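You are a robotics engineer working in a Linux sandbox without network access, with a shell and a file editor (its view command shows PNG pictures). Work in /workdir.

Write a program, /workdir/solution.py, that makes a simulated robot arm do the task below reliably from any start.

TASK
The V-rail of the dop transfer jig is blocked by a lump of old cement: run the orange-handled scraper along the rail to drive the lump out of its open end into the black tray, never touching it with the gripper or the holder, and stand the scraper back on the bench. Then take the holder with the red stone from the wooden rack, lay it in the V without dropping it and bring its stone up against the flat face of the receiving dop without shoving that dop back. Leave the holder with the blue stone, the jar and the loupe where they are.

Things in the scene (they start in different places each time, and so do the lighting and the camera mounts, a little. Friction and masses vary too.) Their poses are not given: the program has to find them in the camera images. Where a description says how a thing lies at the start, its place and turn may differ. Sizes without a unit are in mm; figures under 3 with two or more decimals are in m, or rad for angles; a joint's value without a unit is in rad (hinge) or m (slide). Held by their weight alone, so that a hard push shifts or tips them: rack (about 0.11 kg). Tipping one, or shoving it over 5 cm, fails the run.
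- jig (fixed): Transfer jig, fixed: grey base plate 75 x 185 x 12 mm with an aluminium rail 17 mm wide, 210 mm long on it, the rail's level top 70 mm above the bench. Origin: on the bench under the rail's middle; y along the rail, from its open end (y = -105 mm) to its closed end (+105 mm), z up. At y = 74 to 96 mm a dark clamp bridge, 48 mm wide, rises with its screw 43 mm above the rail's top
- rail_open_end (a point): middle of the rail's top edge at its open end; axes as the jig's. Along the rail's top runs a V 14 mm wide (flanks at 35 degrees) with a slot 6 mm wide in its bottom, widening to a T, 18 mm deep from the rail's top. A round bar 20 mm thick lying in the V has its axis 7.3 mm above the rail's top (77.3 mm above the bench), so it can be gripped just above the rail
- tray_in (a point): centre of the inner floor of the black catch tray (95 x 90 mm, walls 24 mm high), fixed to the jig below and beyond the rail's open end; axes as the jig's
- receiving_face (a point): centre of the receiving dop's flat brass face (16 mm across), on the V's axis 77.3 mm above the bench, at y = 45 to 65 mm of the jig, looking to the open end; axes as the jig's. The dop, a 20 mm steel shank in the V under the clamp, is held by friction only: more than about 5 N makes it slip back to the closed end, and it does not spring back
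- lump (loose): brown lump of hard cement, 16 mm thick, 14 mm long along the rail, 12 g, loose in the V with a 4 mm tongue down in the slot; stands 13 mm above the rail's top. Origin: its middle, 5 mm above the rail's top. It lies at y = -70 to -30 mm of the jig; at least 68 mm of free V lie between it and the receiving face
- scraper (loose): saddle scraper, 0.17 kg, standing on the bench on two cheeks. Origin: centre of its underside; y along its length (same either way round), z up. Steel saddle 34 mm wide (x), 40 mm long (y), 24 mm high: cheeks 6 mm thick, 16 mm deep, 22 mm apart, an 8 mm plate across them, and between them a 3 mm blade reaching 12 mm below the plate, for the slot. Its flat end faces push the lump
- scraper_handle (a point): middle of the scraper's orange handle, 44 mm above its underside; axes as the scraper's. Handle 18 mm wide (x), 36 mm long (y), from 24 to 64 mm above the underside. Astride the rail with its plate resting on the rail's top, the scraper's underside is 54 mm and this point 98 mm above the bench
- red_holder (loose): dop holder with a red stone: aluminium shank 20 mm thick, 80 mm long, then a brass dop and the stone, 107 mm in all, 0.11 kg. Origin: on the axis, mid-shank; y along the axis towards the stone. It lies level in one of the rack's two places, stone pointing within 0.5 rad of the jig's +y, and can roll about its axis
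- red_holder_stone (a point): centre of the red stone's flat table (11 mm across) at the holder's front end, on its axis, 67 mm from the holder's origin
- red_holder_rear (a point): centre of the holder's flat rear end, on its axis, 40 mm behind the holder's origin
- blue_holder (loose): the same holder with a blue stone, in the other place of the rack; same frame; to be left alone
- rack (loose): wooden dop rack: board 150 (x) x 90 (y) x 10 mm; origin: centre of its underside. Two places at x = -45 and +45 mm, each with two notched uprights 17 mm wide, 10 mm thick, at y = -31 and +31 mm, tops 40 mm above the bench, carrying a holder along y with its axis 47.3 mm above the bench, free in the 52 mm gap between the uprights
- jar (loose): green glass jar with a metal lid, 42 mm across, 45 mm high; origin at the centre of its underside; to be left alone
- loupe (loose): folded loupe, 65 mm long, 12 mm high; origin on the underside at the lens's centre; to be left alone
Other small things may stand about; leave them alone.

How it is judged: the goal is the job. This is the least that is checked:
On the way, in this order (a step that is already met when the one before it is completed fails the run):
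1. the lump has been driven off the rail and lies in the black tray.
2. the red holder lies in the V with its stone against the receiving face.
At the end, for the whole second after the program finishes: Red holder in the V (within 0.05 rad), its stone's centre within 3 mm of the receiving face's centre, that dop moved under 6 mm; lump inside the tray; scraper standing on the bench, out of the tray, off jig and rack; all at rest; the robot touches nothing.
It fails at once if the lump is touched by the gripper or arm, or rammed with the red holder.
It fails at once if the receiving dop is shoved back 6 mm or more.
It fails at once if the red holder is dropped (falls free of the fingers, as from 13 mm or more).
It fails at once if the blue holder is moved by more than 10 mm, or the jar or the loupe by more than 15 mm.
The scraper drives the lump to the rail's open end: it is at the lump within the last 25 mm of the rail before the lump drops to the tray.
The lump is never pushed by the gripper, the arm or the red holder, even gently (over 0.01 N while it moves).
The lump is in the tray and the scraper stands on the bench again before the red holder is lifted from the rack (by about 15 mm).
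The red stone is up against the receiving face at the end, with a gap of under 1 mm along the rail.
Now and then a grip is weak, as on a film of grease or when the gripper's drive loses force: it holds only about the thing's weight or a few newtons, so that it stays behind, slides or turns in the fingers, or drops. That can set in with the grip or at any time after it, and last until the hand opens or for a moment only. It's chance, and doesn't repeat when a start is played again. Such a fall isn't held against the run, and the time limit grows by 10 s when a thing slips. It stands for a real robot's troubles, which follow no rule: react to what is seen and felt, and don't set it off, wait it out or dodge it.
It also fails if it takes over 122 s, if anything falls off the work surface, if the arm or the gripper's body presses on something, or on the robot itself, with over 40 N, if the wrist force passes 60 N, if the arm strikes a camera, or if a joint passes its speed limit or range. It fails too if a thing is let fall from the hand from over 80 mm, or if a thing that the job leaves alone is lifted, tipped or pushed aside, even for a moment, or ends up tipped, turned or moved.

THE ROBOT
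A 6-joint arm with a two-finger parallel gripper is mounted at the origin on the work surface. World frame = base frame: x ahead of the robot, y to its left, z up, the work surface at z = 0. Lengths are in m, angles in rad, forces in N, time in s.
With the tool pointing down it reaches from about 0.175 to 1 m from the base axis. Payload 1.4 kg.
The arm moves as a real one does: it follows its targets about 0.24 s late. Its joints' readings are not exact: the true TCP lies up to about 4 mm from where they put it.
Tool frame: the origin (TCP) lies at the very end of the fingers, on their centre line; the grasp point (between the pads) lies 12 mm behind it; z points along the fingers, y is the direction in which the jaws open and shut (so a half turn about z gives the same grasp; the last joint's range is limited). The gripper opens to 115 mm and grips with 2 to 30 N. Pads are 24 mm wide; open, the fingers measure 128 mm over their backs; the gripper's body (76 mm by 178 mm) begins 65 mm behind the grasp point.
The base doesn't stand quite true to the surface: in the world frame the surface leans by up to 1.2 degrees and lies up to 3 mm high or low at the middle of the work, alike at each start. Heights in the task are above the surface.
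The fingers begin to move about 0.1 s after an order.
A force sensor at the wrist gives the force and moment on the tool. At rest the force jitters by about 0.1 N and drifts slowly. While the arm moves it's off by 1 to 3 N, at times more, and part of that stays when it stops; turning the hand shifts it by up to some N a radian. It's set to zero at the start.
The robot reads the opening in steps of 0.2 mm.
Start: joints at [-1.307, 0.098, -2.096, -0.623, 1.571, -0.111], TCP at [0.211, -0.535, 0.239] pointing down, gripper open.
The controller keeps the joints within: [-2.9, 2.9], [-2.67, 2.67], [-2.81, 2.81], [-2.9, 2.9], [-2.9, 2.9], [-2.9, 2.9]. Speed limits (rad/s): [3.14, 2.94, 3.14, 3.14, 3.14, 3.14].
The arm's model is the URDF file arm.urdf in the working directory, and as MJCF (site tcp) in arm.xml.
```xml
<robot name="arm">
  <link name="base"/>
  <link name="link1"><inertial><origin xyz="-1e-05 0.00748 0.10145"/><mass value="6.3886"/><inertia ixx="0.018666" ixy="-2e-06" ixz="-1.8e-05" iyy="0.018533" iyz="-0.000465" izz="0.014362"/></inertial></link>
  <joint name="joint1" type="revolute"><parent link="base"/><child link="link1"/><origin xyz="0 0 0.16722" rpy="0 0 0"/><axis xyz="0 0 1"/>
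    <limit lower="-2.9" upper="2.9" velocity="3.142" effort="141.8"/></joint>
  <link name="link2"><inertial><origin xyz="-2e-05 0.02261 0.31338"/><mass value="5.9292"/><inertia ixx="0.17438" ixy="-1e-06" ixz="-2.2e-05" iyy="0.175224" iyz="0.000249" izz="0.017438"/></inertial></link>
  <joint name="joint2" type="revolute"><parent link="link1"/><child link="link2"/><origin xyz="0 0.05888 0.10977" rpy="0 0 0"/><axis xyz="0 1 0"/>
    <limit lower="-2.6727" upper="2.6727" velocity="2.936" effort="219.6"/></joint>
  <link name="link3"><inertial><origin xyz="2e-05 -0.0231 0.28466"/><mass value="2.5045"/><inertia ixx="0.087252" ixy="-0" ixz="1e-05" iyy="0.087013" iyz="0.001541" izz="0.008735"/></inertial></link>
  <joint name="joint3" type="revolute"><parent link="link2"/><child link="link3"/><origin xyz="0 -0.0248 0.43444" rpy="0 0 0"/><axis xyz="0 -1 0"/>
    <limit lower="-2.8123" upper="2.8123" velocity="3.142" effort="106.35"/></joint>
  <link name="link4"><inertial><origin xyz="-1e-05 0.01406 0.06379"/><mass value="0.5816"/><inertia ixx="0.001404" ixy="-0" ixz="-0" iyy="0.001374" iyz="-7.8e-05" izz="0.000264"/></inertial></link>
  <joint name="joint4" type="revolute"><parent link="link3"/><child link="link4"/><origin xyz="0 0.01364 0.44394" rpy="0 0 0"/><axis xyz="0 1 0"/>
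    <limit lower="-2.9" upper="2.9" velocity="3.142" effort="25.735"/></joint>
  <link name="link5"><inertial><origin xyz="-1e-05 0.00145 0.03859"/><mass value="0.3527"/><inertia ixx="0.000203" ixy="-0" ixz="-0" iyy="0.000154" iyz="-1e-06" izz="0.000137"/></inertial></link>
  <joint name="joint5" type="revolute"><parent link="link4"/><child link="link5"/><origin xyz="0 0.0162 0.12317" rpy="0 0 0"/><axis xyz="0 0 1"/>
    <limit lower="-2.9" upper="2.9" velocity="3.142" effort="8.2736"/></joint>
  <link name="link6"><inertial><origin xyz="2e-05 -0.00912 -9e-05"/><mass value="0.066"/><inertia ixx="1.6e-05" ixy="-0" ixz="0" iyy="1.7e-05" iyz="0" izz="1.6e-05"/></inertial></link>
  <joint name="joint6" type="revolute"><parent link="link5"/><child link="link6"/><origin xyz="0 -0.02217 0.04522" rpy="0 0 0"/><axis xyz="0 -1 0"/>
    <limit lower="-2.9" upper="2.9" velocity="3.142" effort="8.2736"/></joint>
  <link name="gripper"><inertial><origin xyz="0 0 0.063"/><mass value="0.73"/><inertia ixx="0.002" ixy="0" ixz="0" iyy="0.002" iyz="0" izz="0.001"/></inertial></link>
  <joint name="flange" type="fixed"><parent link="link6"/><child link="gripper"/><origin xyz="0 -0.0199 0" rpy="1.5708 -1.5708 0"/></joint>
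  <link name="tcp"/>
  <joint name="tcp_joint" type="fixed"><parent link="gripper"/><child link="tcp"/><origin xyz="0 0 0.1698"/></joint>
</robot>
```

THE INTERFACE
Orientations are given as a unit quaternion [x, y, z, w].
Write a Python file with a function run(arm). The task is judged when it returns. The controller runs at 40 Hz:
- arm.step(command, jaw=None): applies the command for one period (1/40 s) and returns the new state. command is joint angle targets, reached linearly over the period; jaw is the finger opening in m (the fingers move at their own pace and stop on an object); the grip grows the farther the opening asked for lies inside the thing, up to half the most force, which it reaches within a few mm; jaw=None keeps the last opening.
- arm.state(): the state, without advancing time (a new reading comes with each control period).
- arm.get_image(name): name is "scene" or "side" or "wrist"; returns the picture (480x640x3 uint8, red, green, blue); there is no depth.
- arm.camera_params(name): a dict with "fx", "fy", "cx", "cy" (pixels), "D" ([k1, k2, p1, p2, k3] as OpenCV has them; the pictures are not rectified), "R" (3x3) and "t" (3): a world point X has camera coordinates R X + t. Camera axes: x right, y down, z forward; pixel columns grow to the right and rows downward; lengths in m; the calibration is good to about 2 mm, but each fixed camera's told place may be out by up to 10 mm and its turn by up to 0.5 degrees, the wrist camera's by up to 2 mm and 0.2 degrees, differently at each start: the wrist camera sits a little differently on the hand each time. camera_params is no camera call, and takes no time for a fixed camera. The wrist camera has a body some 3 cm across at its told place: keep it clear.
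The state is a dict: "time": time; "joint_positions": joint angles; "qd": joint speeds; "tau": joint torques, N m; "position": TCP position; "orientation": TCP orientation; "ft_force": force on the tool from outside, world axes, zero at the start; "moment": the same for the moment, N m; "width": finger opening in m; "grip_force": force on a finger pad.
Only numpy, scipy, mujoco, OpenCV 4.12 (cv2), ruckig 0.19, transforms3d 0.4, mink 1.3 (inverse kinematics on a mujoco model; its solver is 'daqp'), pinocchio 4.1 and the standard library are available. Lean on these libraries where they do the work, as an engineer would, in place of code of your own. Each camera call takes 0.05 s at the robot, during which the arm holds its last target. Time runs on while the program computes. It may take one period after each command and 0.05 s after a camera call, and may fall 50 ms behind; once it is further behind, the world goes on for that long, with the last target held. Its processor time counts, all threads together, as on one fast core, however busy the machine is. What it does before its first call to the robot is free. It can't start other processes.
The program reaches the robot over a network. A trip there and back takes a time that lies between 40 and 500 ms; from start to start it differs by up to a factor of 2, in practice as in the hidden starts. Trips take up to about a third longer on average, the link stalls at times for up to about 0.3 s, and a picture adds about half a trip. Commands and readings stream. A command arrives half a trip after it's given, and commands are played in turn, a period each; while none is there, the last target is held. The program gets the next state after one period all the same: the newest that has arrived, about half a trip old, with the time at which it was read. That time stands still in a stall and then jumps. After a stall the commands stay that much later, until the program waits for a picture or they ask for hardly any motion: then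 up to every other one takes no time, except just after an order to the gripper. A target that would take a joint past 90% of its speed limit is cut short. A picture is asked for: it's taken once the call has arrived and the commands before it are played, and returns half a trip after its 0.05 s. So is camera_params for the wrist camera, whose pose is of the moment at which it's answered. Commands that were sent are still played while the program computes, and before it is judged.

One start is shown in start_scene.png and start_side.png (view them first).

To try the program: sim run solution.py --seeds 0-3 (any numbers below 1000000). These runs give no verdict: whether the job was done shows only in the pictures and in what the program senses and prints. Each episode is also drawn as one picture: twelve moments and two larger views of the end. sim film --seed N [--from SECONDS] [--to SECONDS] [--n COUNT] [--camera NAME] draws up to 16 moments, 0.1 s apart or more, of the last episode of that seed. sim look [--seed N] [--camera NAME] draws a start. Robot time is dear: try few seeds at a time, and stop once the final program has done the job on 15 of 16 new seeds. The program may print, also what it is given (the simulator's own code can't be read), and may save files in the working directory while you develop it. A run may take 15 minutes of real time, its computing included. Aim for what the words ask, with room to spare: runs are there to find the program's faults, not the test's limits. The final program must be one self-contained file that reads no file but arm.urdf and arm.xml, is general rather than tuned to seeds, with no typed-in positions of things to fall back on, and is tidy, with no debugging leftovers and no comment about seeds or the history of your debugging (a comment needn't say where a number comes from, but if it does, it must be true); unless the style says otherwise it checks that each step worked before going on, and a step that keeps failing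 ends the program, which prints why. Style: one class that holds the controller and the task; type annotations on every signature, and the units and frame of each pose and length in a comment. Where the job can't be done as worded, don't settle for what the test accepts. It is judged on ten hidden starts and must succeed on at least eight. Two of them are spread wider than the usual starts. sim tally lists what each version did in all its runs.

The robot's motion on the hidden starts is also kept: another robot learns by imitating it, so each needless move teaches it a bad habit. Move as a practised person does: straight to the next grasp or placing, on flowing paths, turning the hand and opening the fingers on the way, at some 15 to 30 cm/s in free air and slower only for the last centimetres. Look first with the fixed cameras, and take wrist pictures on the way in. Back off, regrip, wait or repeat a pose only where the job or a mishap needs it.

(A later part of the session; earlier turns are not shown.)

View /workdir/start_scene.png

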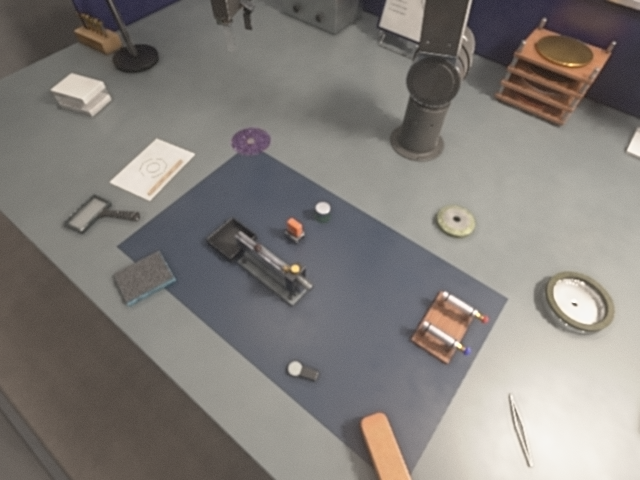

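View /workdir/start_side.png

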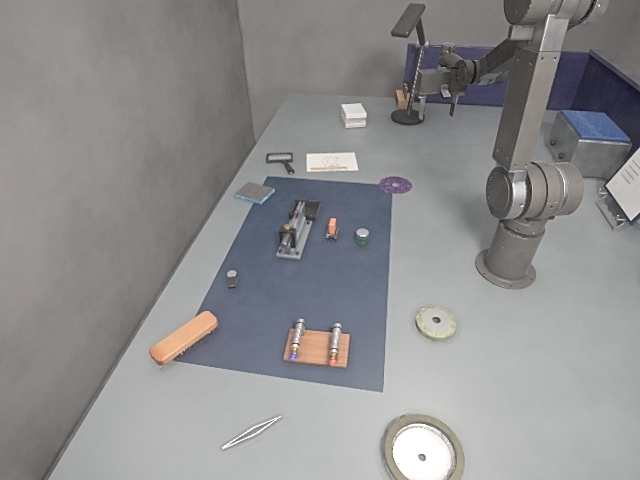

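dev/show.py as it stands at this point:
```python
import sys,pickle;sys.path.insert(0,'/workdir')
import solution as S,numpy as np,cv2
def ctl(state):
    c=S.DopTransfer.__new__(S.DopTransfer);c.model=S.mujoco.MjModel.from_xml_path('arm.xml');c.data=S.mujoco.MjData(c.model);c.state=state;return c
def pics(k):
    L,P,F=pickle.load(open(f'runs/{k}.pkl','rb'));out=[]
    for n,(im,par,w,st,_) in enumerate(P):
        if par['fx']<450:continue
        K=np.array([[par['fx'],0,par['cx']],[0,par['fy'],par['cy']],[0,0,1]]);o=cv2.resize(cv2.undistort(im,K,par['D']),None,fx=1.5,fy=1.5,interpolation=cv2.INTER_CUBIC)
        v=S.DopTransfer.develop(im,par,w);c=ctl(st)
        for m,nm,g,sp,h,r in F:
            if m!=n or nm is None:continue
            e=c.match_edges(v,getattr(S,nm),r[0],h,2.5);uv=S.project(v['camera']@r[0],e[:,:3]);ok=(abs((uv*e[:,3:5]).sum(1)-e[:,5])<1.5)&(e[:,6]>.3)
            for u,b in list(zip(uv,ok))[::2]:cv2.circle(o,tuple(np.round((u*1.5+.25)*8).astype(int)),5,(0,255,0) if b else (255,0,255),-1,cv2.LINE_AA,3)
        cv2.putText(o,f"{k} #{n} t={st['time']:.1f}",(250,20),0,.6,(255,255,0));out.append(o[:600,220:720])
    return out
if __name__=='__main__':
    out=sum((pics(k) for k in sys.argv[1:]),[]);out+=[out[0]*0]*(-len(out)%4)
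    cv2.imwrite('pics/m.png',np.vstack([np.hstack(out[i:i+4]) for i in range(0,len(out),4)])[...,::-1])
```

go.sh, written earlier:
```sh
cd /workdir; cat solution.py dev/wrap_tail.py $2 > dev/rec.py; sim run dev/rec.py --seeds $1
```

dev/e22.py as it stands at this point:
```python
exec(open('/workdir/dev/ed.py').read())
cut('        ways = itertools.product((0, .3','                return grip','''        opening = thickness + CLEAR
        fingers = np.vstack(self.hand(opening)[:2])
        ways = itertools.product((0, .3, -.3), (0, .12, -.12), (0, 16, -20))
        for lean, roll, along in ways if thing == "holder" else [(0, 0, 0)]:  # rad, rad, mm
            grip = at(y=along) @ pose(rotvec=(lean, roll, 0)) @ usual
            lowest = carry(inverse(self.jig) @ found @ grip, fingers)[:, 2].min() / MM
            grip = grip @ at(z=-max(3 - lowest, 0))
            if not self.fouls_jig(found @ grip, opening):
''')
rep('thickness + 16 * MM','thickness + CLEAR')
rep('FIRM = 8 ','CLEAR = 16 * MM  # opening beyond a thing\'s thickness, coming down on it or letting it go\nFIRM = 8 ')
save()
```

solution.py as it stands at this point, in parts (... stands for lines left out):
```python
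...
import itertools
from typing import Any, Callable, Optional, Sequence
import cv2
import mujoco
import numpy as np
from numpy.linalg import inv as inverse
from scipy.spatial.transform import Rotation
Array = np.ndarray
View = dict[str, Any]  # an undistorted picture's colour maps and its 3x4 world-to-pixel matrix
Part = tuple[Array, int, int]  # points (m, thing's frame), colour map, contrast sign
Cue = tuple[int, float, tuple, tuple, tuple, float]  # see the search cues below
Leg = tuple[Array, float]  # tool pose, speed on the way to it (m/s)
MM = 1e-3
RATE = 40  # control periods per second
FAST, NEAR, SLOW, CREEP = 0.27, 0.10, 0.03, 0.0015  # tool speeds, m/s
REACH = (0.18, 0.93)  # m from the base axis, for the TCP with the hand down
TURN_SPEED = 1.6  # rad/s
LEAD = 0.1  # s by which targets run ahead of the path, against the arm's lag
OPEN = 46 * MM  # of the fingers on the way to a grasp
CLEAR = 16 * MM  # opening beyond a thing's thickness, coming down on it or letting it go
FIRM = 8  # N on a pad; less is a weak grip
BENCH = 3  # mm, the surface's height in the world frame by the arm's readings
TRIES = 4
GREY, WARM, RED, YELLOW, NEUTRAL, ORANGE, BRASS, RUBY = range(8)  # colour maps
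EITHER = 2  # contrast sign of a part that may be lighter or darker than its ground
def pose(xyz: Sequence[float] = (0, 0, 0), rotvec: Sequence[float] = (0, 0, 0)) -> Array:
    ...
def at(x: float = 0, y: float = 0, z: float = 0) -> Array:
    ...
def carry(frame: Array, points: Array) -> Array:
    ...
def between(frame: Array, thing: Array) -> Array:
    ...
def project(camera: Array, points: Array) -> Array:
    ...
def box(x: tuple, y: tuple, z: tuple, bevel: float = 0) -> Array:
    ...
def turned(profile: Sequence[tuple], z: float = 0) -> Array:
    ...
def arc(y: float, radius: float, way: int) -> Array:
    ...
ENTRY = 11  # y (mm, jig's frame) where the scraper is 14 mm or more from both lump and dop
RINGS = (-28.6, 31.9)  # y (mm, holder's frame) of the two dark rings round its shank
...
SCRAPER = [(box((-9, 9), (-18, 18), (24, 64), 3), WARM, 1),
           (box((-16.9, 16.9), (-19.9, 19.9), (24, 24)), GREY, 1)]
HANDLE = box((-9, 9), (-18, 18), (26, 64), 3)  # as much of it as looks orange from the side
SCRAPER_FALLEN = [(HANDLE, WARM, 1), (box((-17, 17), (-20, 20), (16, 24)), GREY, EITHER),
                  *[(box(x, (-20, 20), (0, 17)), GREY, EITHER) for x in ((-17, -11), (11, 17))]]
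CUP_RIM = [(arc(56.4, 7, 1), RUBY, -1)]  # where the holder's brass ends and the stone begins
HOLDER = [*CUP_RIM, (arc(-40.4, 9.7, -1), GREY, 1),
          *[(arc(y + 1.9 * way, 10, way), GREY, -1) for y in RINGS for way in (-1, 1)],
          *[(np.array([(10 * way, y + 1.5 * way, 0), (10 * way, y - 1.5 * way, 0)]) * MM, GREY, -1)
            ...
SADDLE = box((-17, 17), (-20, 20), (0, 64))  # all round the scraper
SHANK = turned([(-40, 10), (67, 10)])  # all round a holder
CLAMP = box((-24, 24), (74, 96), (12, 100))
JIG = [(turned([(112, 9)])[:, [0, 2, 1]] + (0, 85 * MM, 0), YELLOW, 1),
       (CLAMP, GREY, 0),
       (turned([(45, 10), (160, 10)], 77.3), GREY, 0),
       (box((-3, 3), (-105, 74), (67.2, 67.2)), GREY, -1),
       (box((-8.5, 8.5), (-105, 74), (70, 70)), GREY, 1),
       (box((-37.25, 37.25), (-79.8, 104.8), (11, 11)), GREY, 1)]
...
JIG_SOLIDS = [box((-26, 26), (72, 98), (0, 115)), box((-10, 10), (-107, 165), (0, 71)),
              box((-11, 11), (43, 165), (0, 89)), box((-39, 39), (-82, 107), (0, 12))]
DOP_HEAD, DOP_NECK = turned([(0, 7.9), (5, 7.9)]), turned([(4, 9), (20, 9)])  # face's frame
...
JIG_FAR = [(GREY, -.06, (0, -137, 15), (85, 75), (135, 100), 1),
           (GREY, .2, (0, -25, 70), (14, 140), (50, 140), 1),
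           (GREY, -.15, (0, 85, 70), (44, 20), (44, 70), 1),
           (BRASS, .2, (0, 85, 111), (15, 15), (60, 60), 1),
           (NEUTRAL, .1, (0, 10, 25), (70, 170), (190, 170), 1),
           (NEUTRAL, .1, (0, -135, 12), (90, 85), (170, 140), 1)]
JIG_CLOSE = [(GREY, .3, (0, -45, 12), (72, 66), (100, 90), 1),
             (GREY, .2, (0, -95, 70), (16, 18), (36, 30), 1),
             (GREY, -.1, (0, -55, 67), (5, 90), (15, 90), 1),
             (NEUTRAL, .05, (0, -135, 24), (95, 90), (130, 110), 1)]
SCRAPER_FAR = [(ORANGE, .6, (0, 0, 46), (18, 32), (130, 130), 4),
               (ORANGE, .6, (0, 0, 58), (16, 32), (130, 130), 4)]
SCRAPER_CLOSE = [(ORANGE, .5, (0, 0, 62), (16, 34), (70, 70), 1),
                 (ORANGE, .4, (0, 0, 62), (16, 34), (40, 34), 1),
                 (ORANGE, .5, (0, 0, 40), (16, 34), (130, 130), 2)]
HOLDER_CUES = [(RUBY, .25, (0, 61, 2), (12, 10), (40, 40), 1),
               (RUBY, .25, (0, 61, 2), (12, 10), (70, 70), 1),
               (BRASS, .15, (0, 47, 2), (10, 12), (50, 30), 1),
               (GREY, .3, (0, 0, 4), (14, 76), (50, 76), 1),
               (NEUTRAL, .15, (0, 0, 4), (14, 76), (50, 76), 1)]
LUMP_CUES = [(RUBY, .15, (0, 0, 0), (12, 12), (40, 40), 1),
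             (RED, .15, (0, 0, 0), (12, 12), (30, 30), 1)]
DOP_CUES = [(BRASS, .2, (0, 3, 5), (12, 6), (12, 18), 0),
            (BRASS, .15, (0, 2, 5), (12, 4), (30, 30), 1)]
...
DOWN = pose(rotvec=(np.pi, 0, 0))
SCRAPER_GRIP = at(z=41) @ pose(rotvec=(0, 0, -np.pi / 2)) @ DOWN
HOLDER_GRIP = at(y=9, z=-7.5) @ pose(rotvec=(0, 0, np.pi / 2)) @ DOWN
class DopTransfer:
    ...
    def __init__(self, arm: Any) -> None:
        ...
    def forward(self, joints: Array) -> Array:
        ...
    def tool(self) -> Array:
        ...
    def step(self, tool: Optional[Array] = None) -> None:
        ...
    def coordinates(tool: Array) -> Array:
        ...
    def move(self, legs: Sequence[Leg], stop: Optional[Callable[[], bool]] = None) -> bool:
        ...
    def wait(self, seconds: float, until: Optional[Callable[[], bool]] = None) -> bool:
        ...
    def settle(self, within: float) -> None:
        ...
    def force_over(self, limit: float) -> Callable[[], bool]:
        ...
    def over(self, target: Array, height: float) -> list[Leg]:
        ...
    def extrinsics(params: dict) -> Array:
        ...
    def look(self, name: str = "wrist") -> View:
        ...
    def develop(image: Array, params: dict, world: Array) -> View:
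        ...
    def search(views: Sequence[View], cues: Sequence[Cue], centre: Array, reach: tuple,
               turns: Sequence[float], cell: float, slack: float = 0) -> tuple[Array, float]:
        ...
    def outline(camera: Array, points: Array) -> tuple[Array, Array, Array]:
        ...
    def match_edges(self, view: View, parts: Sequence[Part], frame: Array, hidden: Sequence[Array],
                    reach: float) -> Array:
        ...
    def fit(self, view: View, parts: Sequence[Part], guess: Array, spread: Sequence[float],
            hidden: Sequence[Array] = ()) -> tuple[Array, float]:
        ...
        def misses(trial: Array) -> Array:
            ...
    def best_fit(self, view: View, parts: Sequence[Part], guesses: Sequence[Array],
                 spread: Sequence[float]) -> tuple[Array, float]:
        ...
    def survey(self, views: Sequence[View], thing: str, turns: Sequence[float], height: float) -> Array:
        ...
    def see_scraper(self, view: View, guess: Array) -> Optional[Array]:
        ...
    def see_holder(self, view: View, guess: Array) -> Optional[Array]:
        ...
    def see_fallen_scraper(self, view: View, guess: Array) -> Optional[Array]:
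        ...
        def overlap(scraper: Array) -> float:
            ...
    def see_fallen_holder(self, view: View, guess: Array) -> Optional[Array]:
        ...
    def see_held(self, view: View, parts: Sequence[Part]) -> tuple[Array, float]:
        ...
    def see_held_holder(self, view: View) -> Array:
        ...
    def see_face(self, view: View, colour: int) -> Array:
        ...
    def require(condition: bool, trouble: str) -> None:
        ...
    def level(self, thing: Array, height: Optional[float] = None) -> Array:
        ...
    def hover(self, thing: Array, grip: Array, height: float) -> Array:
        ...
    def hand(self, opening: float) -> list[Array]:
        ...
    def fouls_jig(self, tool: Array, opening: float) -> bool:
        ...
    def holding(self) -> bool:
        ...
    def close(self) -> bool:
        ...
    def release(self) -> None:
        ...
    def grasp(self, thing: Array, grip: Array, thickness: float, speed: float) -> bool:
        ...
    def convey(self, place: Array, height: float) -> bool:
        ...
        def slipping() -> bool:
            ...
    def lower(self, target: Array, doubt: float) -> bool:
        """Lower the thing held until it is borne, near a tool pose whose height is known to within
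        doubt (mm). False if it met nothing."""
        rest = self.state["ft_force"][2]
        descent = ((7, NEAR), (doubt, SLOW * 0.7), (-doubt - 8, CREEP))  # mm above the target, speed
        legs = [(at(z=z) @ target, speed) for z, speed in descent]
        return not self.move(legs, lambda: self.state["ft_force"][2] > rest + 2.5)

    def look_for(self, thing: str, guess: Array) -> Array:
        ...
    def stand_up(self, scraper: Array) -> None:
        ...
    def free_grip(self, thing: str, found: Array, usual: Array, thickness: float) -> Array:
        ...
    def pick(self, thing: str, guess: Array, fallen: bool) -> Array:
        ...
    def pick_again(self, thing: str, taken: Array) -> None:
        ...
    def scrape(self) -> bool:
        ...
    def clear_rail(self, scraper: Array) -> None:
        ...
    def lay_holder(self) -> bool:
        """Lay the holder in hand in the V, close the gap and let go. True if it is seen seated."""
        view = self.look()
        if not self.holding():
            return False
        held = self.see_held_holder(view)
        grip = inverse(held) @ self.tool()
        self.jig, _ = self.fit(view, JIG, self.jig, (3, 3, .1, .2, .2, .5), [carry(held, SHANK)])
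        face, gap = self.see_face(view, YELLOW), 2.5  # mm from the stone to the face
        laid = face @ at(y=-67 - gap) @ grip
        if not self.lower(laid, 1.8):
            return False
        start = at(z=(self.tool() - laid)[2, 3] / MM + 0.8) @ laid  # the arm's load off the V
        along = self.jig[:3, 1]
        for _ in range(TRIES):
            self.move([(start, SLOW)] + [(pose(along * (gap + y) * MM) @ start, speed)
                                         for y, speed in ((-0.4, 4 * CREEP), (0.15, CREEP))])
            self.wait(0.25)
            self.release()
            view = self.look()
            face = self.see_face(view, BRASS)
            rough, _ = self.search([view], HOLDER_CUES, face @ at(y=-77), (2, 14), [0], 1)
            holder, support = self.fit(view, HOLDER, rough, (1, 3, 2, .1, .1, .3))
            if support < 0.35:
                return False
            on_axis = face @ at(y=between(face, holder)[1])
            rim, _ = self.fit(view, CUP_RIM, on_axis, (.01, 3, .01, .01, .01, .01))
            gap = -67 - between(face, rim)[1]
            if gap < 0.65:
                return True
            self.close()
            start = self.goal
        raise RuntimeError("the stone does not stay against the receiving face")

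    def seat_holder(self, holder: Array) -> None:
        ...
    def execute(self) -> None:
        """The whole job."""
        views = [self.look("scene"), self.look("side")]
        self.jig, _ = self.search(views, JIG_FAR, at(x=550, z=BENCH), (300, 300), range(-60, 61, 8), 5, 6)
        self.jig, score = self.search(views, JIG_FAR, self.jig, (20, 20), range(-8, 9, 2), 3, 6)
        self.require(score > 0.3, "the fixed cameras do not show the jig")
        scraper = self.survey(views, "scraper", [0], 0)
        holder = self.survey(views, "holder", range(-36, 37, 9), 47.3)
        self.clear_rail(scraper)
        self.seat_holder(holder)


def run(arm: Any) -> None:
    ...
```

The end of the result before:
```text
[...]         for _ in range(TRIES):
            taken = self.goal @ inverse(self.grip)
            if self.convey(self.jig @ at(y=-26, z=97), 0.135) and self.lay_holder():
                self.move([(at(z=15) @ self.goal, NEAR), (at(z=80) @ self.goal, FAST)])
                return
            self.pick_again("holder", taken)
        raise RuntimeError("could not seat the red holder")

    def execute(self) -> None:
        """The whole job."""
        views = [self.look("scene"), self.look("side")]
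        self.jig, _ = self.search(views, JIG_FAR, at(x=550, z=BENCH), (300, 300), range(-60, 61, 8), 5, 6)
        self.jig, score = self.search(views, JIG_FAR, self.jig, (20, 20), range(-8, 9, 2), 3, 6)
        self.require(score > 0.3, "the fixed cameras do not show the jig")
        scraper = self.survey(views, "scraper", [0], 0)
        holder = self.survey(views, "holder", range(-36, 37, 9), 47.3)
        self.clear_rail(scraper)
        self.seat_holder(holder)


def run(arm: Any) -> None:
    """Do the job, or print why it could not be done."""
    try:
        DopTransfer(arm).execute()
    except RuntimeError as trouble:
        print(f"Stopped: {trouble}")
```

```bash
cd /workdir && cat > dev/e24.py <<'E'
exec(open('/workdir/dev/ed.py').read())
rep('''doubt (mm). False if it met nothing."""''','''doubt (mm). False if it met nothing or was lost."""''')
rep('''        return not self.move(legs, lambda: self.state["ft_force"][2] > rest + 2.5)
''','''        stopped = not self.move(legs, lambda: self.state["ft_force"][2] > rest + 2.5 or not self.holding())
        return stopped and self.holding()
''')
rep('if support < 0.35:','if support < 0.3:')
rep('''        self.jig, _ = self.search(views, JIG_FAR, at(x=550, z=BENCH), (300, 300), range(-60, 61, 8), 5, 6)
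''','''        ahead = at(x=550, z=BENCH)  # the middle of the bench within reach, which is searched all over
        self.jig, _ = self.search(views, JIG_FAR, ahead, (300, 300), range(-60, 61, 8), 5, 6)
''')
save()
E
python dev/e24.py; awk 'length>110' solution.py; sim run solution.py --seeds 100-103
```

```text
seed 100: ran (38.25 s, 0.47 s of it while the program computed)
  peaks (forces smoothed over 0.04 s; joint_speed as a share of its limit): {'wrist_N': 15.57, 'joint_speed': 0.37}
seed 101: ran (47.95 s, 0.41 s of it while the program computed)
  peaks (forces smoothed over 0.04 s; joint_speed as a share of its limit): {'wrist_N': 12.81, 'joint_speed': 0.34}
seed 102: ran (50.58 s, 0.23 s of it while the program computed)
  peaks (forces smoothed over 0.04 s; joint_speed as a share of its limit): {'wrist_N': 24.48, 'joint_speed': 0.29}
  printed:
    Stopped: could not stand the scraper back
seed 103: ran (42.08 s, 0.57 s of it while the program computed)
  peaks (forces smoothed over 0.04 s; joint_speed as a share of its limit): {'wrist_N': 15.24, 'joint_speed': 0.44}
seed 100 drawn, picture: /workdir/pics/film_57_100.png
seed 101 drawn, picture: /workdir/pics/film_57_101.png
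seed 102 drawn, picture: /workdir/pics/film_57_102.png
seed 103 drawn, picture: /workdir/pics/film_57_103.png
4 run
```

View /workdir/pics/film_57_102.png

View /workdir/pics/film_57_101.png

```bash
cd /workdir && bash dev/go.sh 102
```

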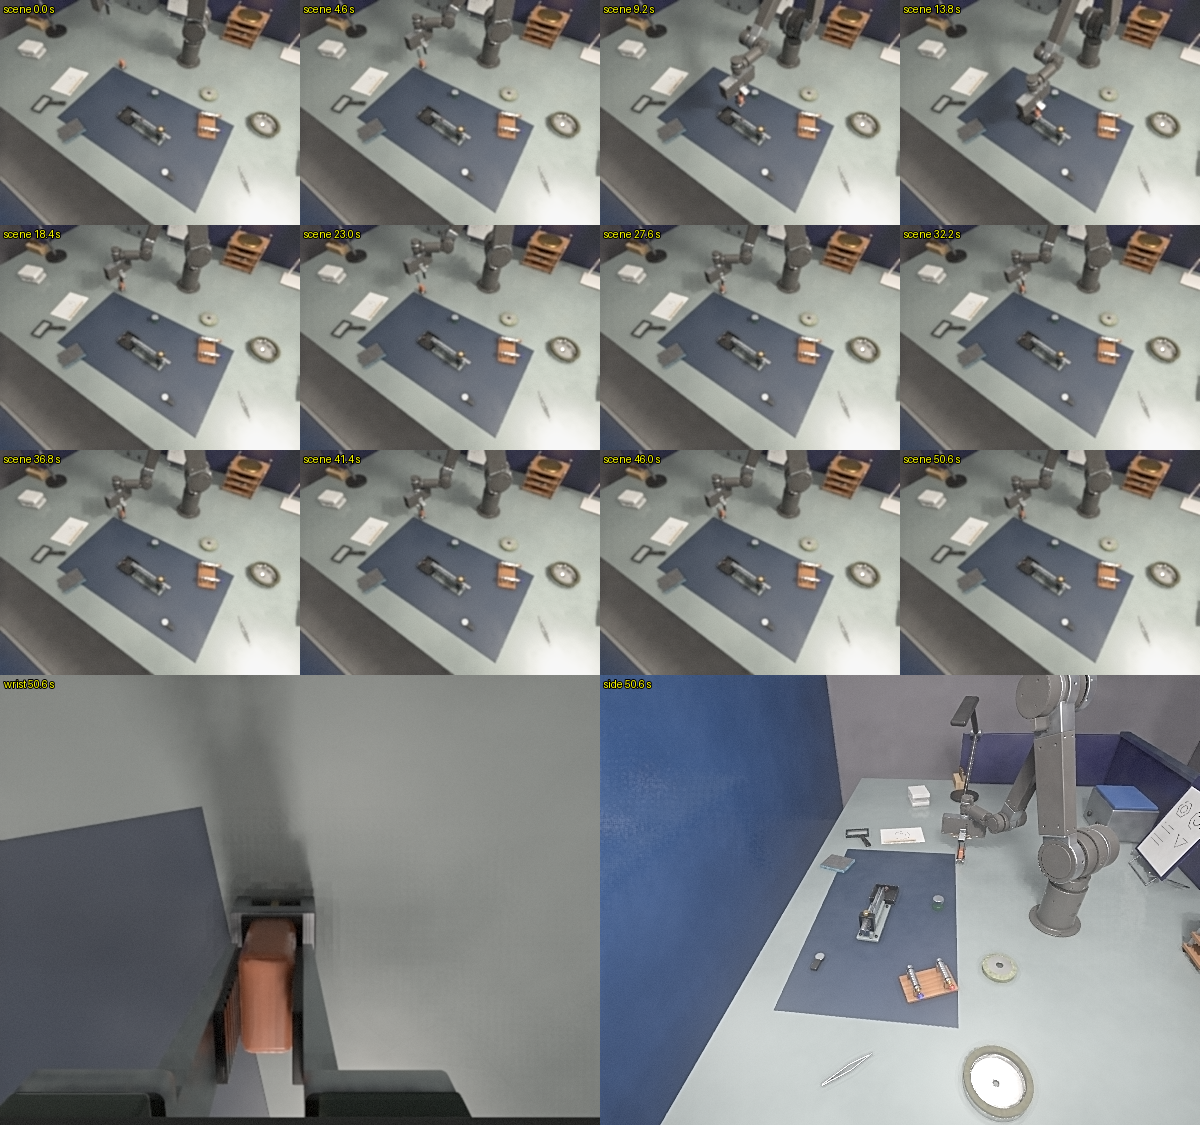

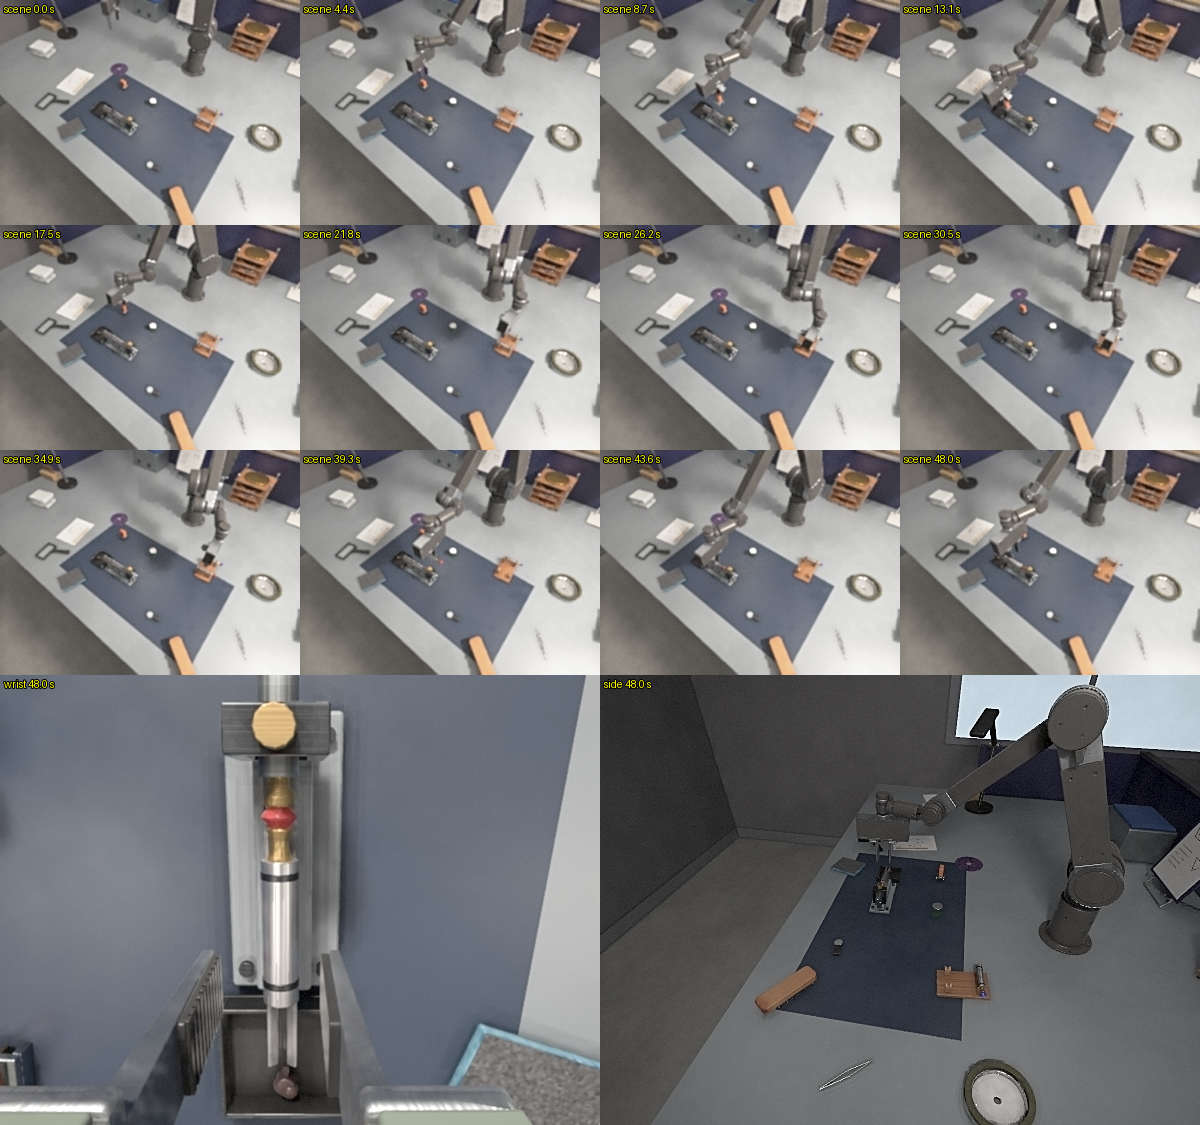

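```text
seed 102: ran (51.31 s, 0.26 s of it while the program computed)
  peaks (forces smoothed over 0.04 s; joint_speed as a share of its limit): {'wrist_N': 10.64, 'joint_speed': 0.29}
  printed:
      t=1.4 search ['JIG_FAR'] [623.2, 56.0, 3.0, -12.0, 0.0, 0.0] 0.57
      t=1.4 search ['JIG_FAR'] [625.4, 49.6, 3.0, -8.0, 0.0, 0.0] 0.57
      t=4.4 fit ['SCRAPER'] [319.5, -346.7, 2.8, -9.1, -0.1, -0.0] d [0.2, 0.4, -0.2, -1.1, -0.1, -0.0] 0.76
      t=10.6 fit ['SCRAPER'] [627.4, 60.9, 107.9, -8.0, 0.0, -0.0] d [0.5, 0.4, -0.1, -0.0, 0.0, -0.0] 0.69
      t=10.6 fit ['JIG'] [627.1, 66.7, 2.5, -5.0, 0.2, 0.1] d [2.1, 0.7, -0.5, -1.0, 0.2, 0.1] 0.73
      t=15.0 fit ['SCRAPER'] [619.6, -20.5, 60.3, -5.0, 0.2, 0.1] d [-0.1, -0.1, -0.2, -0.0, -0.0, -0.0] 0.7
      t=15.0 search ['LUMP_CUES'] [612.1, -105.1, 14.2, -5.0, 0.2, 0.1] 0.68
      t=19.5 lower True above predicted 0.68
      t=19.5 release F [-0.3  1.   2.7]
      t=20.7 fit ['SCRAPER'] [320.0, -347.0, 2.8, -9.2, 0.2, 0.1] d [0.5, 1.3, -0.0, -0.1, 0.0, -0.0] 0.28
      t=20.7 release F [-0.   0.3 -0. ]
      t=22.8 fit ['SCRAPER'] [321.4, -348.2, 2.7, -9.5, 0.2, 0.0] d [0.7, 0.4, -0.1, -0.4, 0.0, -0.1] 0.84
      t=27.8 lower True above predicted 0.68
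      t=27.8 release F [-0.9  1.2  3.4]
      t=28.9 fit ['SCRAPER'] [319.9, -346.6, 2.7, -9.1, 0.2, 0.1] d [0.4, 0.2, -0.0, 0.0, 0.0, 0.0] 0.32
      t=28.9 release F [-0.  -0.   0.1]
      t=31.1 fit ['SCRAPER'] [321.5, -347.8, 2.7, -9.1, 0.2, 0.0] d [0.7, -0.7, -0.1, -0.0, 0.0, -0.0] 0.79
      t=36.1 lower True above predicted 0.65
      t=36.1 release F [-1.   1.2  3.1]
      t=37.3 fit ['SCRAPER'] [319.8, -346.6, 2.7, -9.1, 0.2, 0.1] d [0.3, 0.2, -0.0, 0.0, 0.0, 0.0] 0.32
      t=37.3 release F [-0.1  0.2 -0. ]
      t=39.5 fit ['SCRAPER'] [321.4, -347.8, 2.7, -9.1, 0.2, 0.0] d [0.6, -0.7, -0.1, 0.0, 0.0, -0.0] 0.78
      t=44.4 lower True above predicted 1.0
      t=44.4 release F [-0.6  1.   3. ]
      t=45.5 fit ['SCRAPER'] [319.9, -346.6, 2.7, -9.1, 0.2, 0.1] d [0.4, 0.2, -0.0, -0.0, 0.0, 0.0] 0.32
      t=45.5 release F [-0.3  0.  -0.1]
      t=47.7 fit ['SCRAPER'] [321.5, -347.8, 2.7, -9.0, 0.2, 0.0] d [0.6, -0.7, -0.1, 0.1, 0.0, -0.0] 0.78
    Stopped: could not stand the scraper back
    key 18466
seed 102 drawn, picture: /workdir/pics/film_58_102.png
1 run
```

```bash
cd /workdir && python dev/show.py 18466 && python -c "
import cv2;m=cv2.imread('pics/m.png');cv2.imwrite('pics/m.png',m[:1200])"
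```

View /workdir/pics/m.png

View /workdir/pics/film_57_100.png

View /workdir/pics/film_57_103.png

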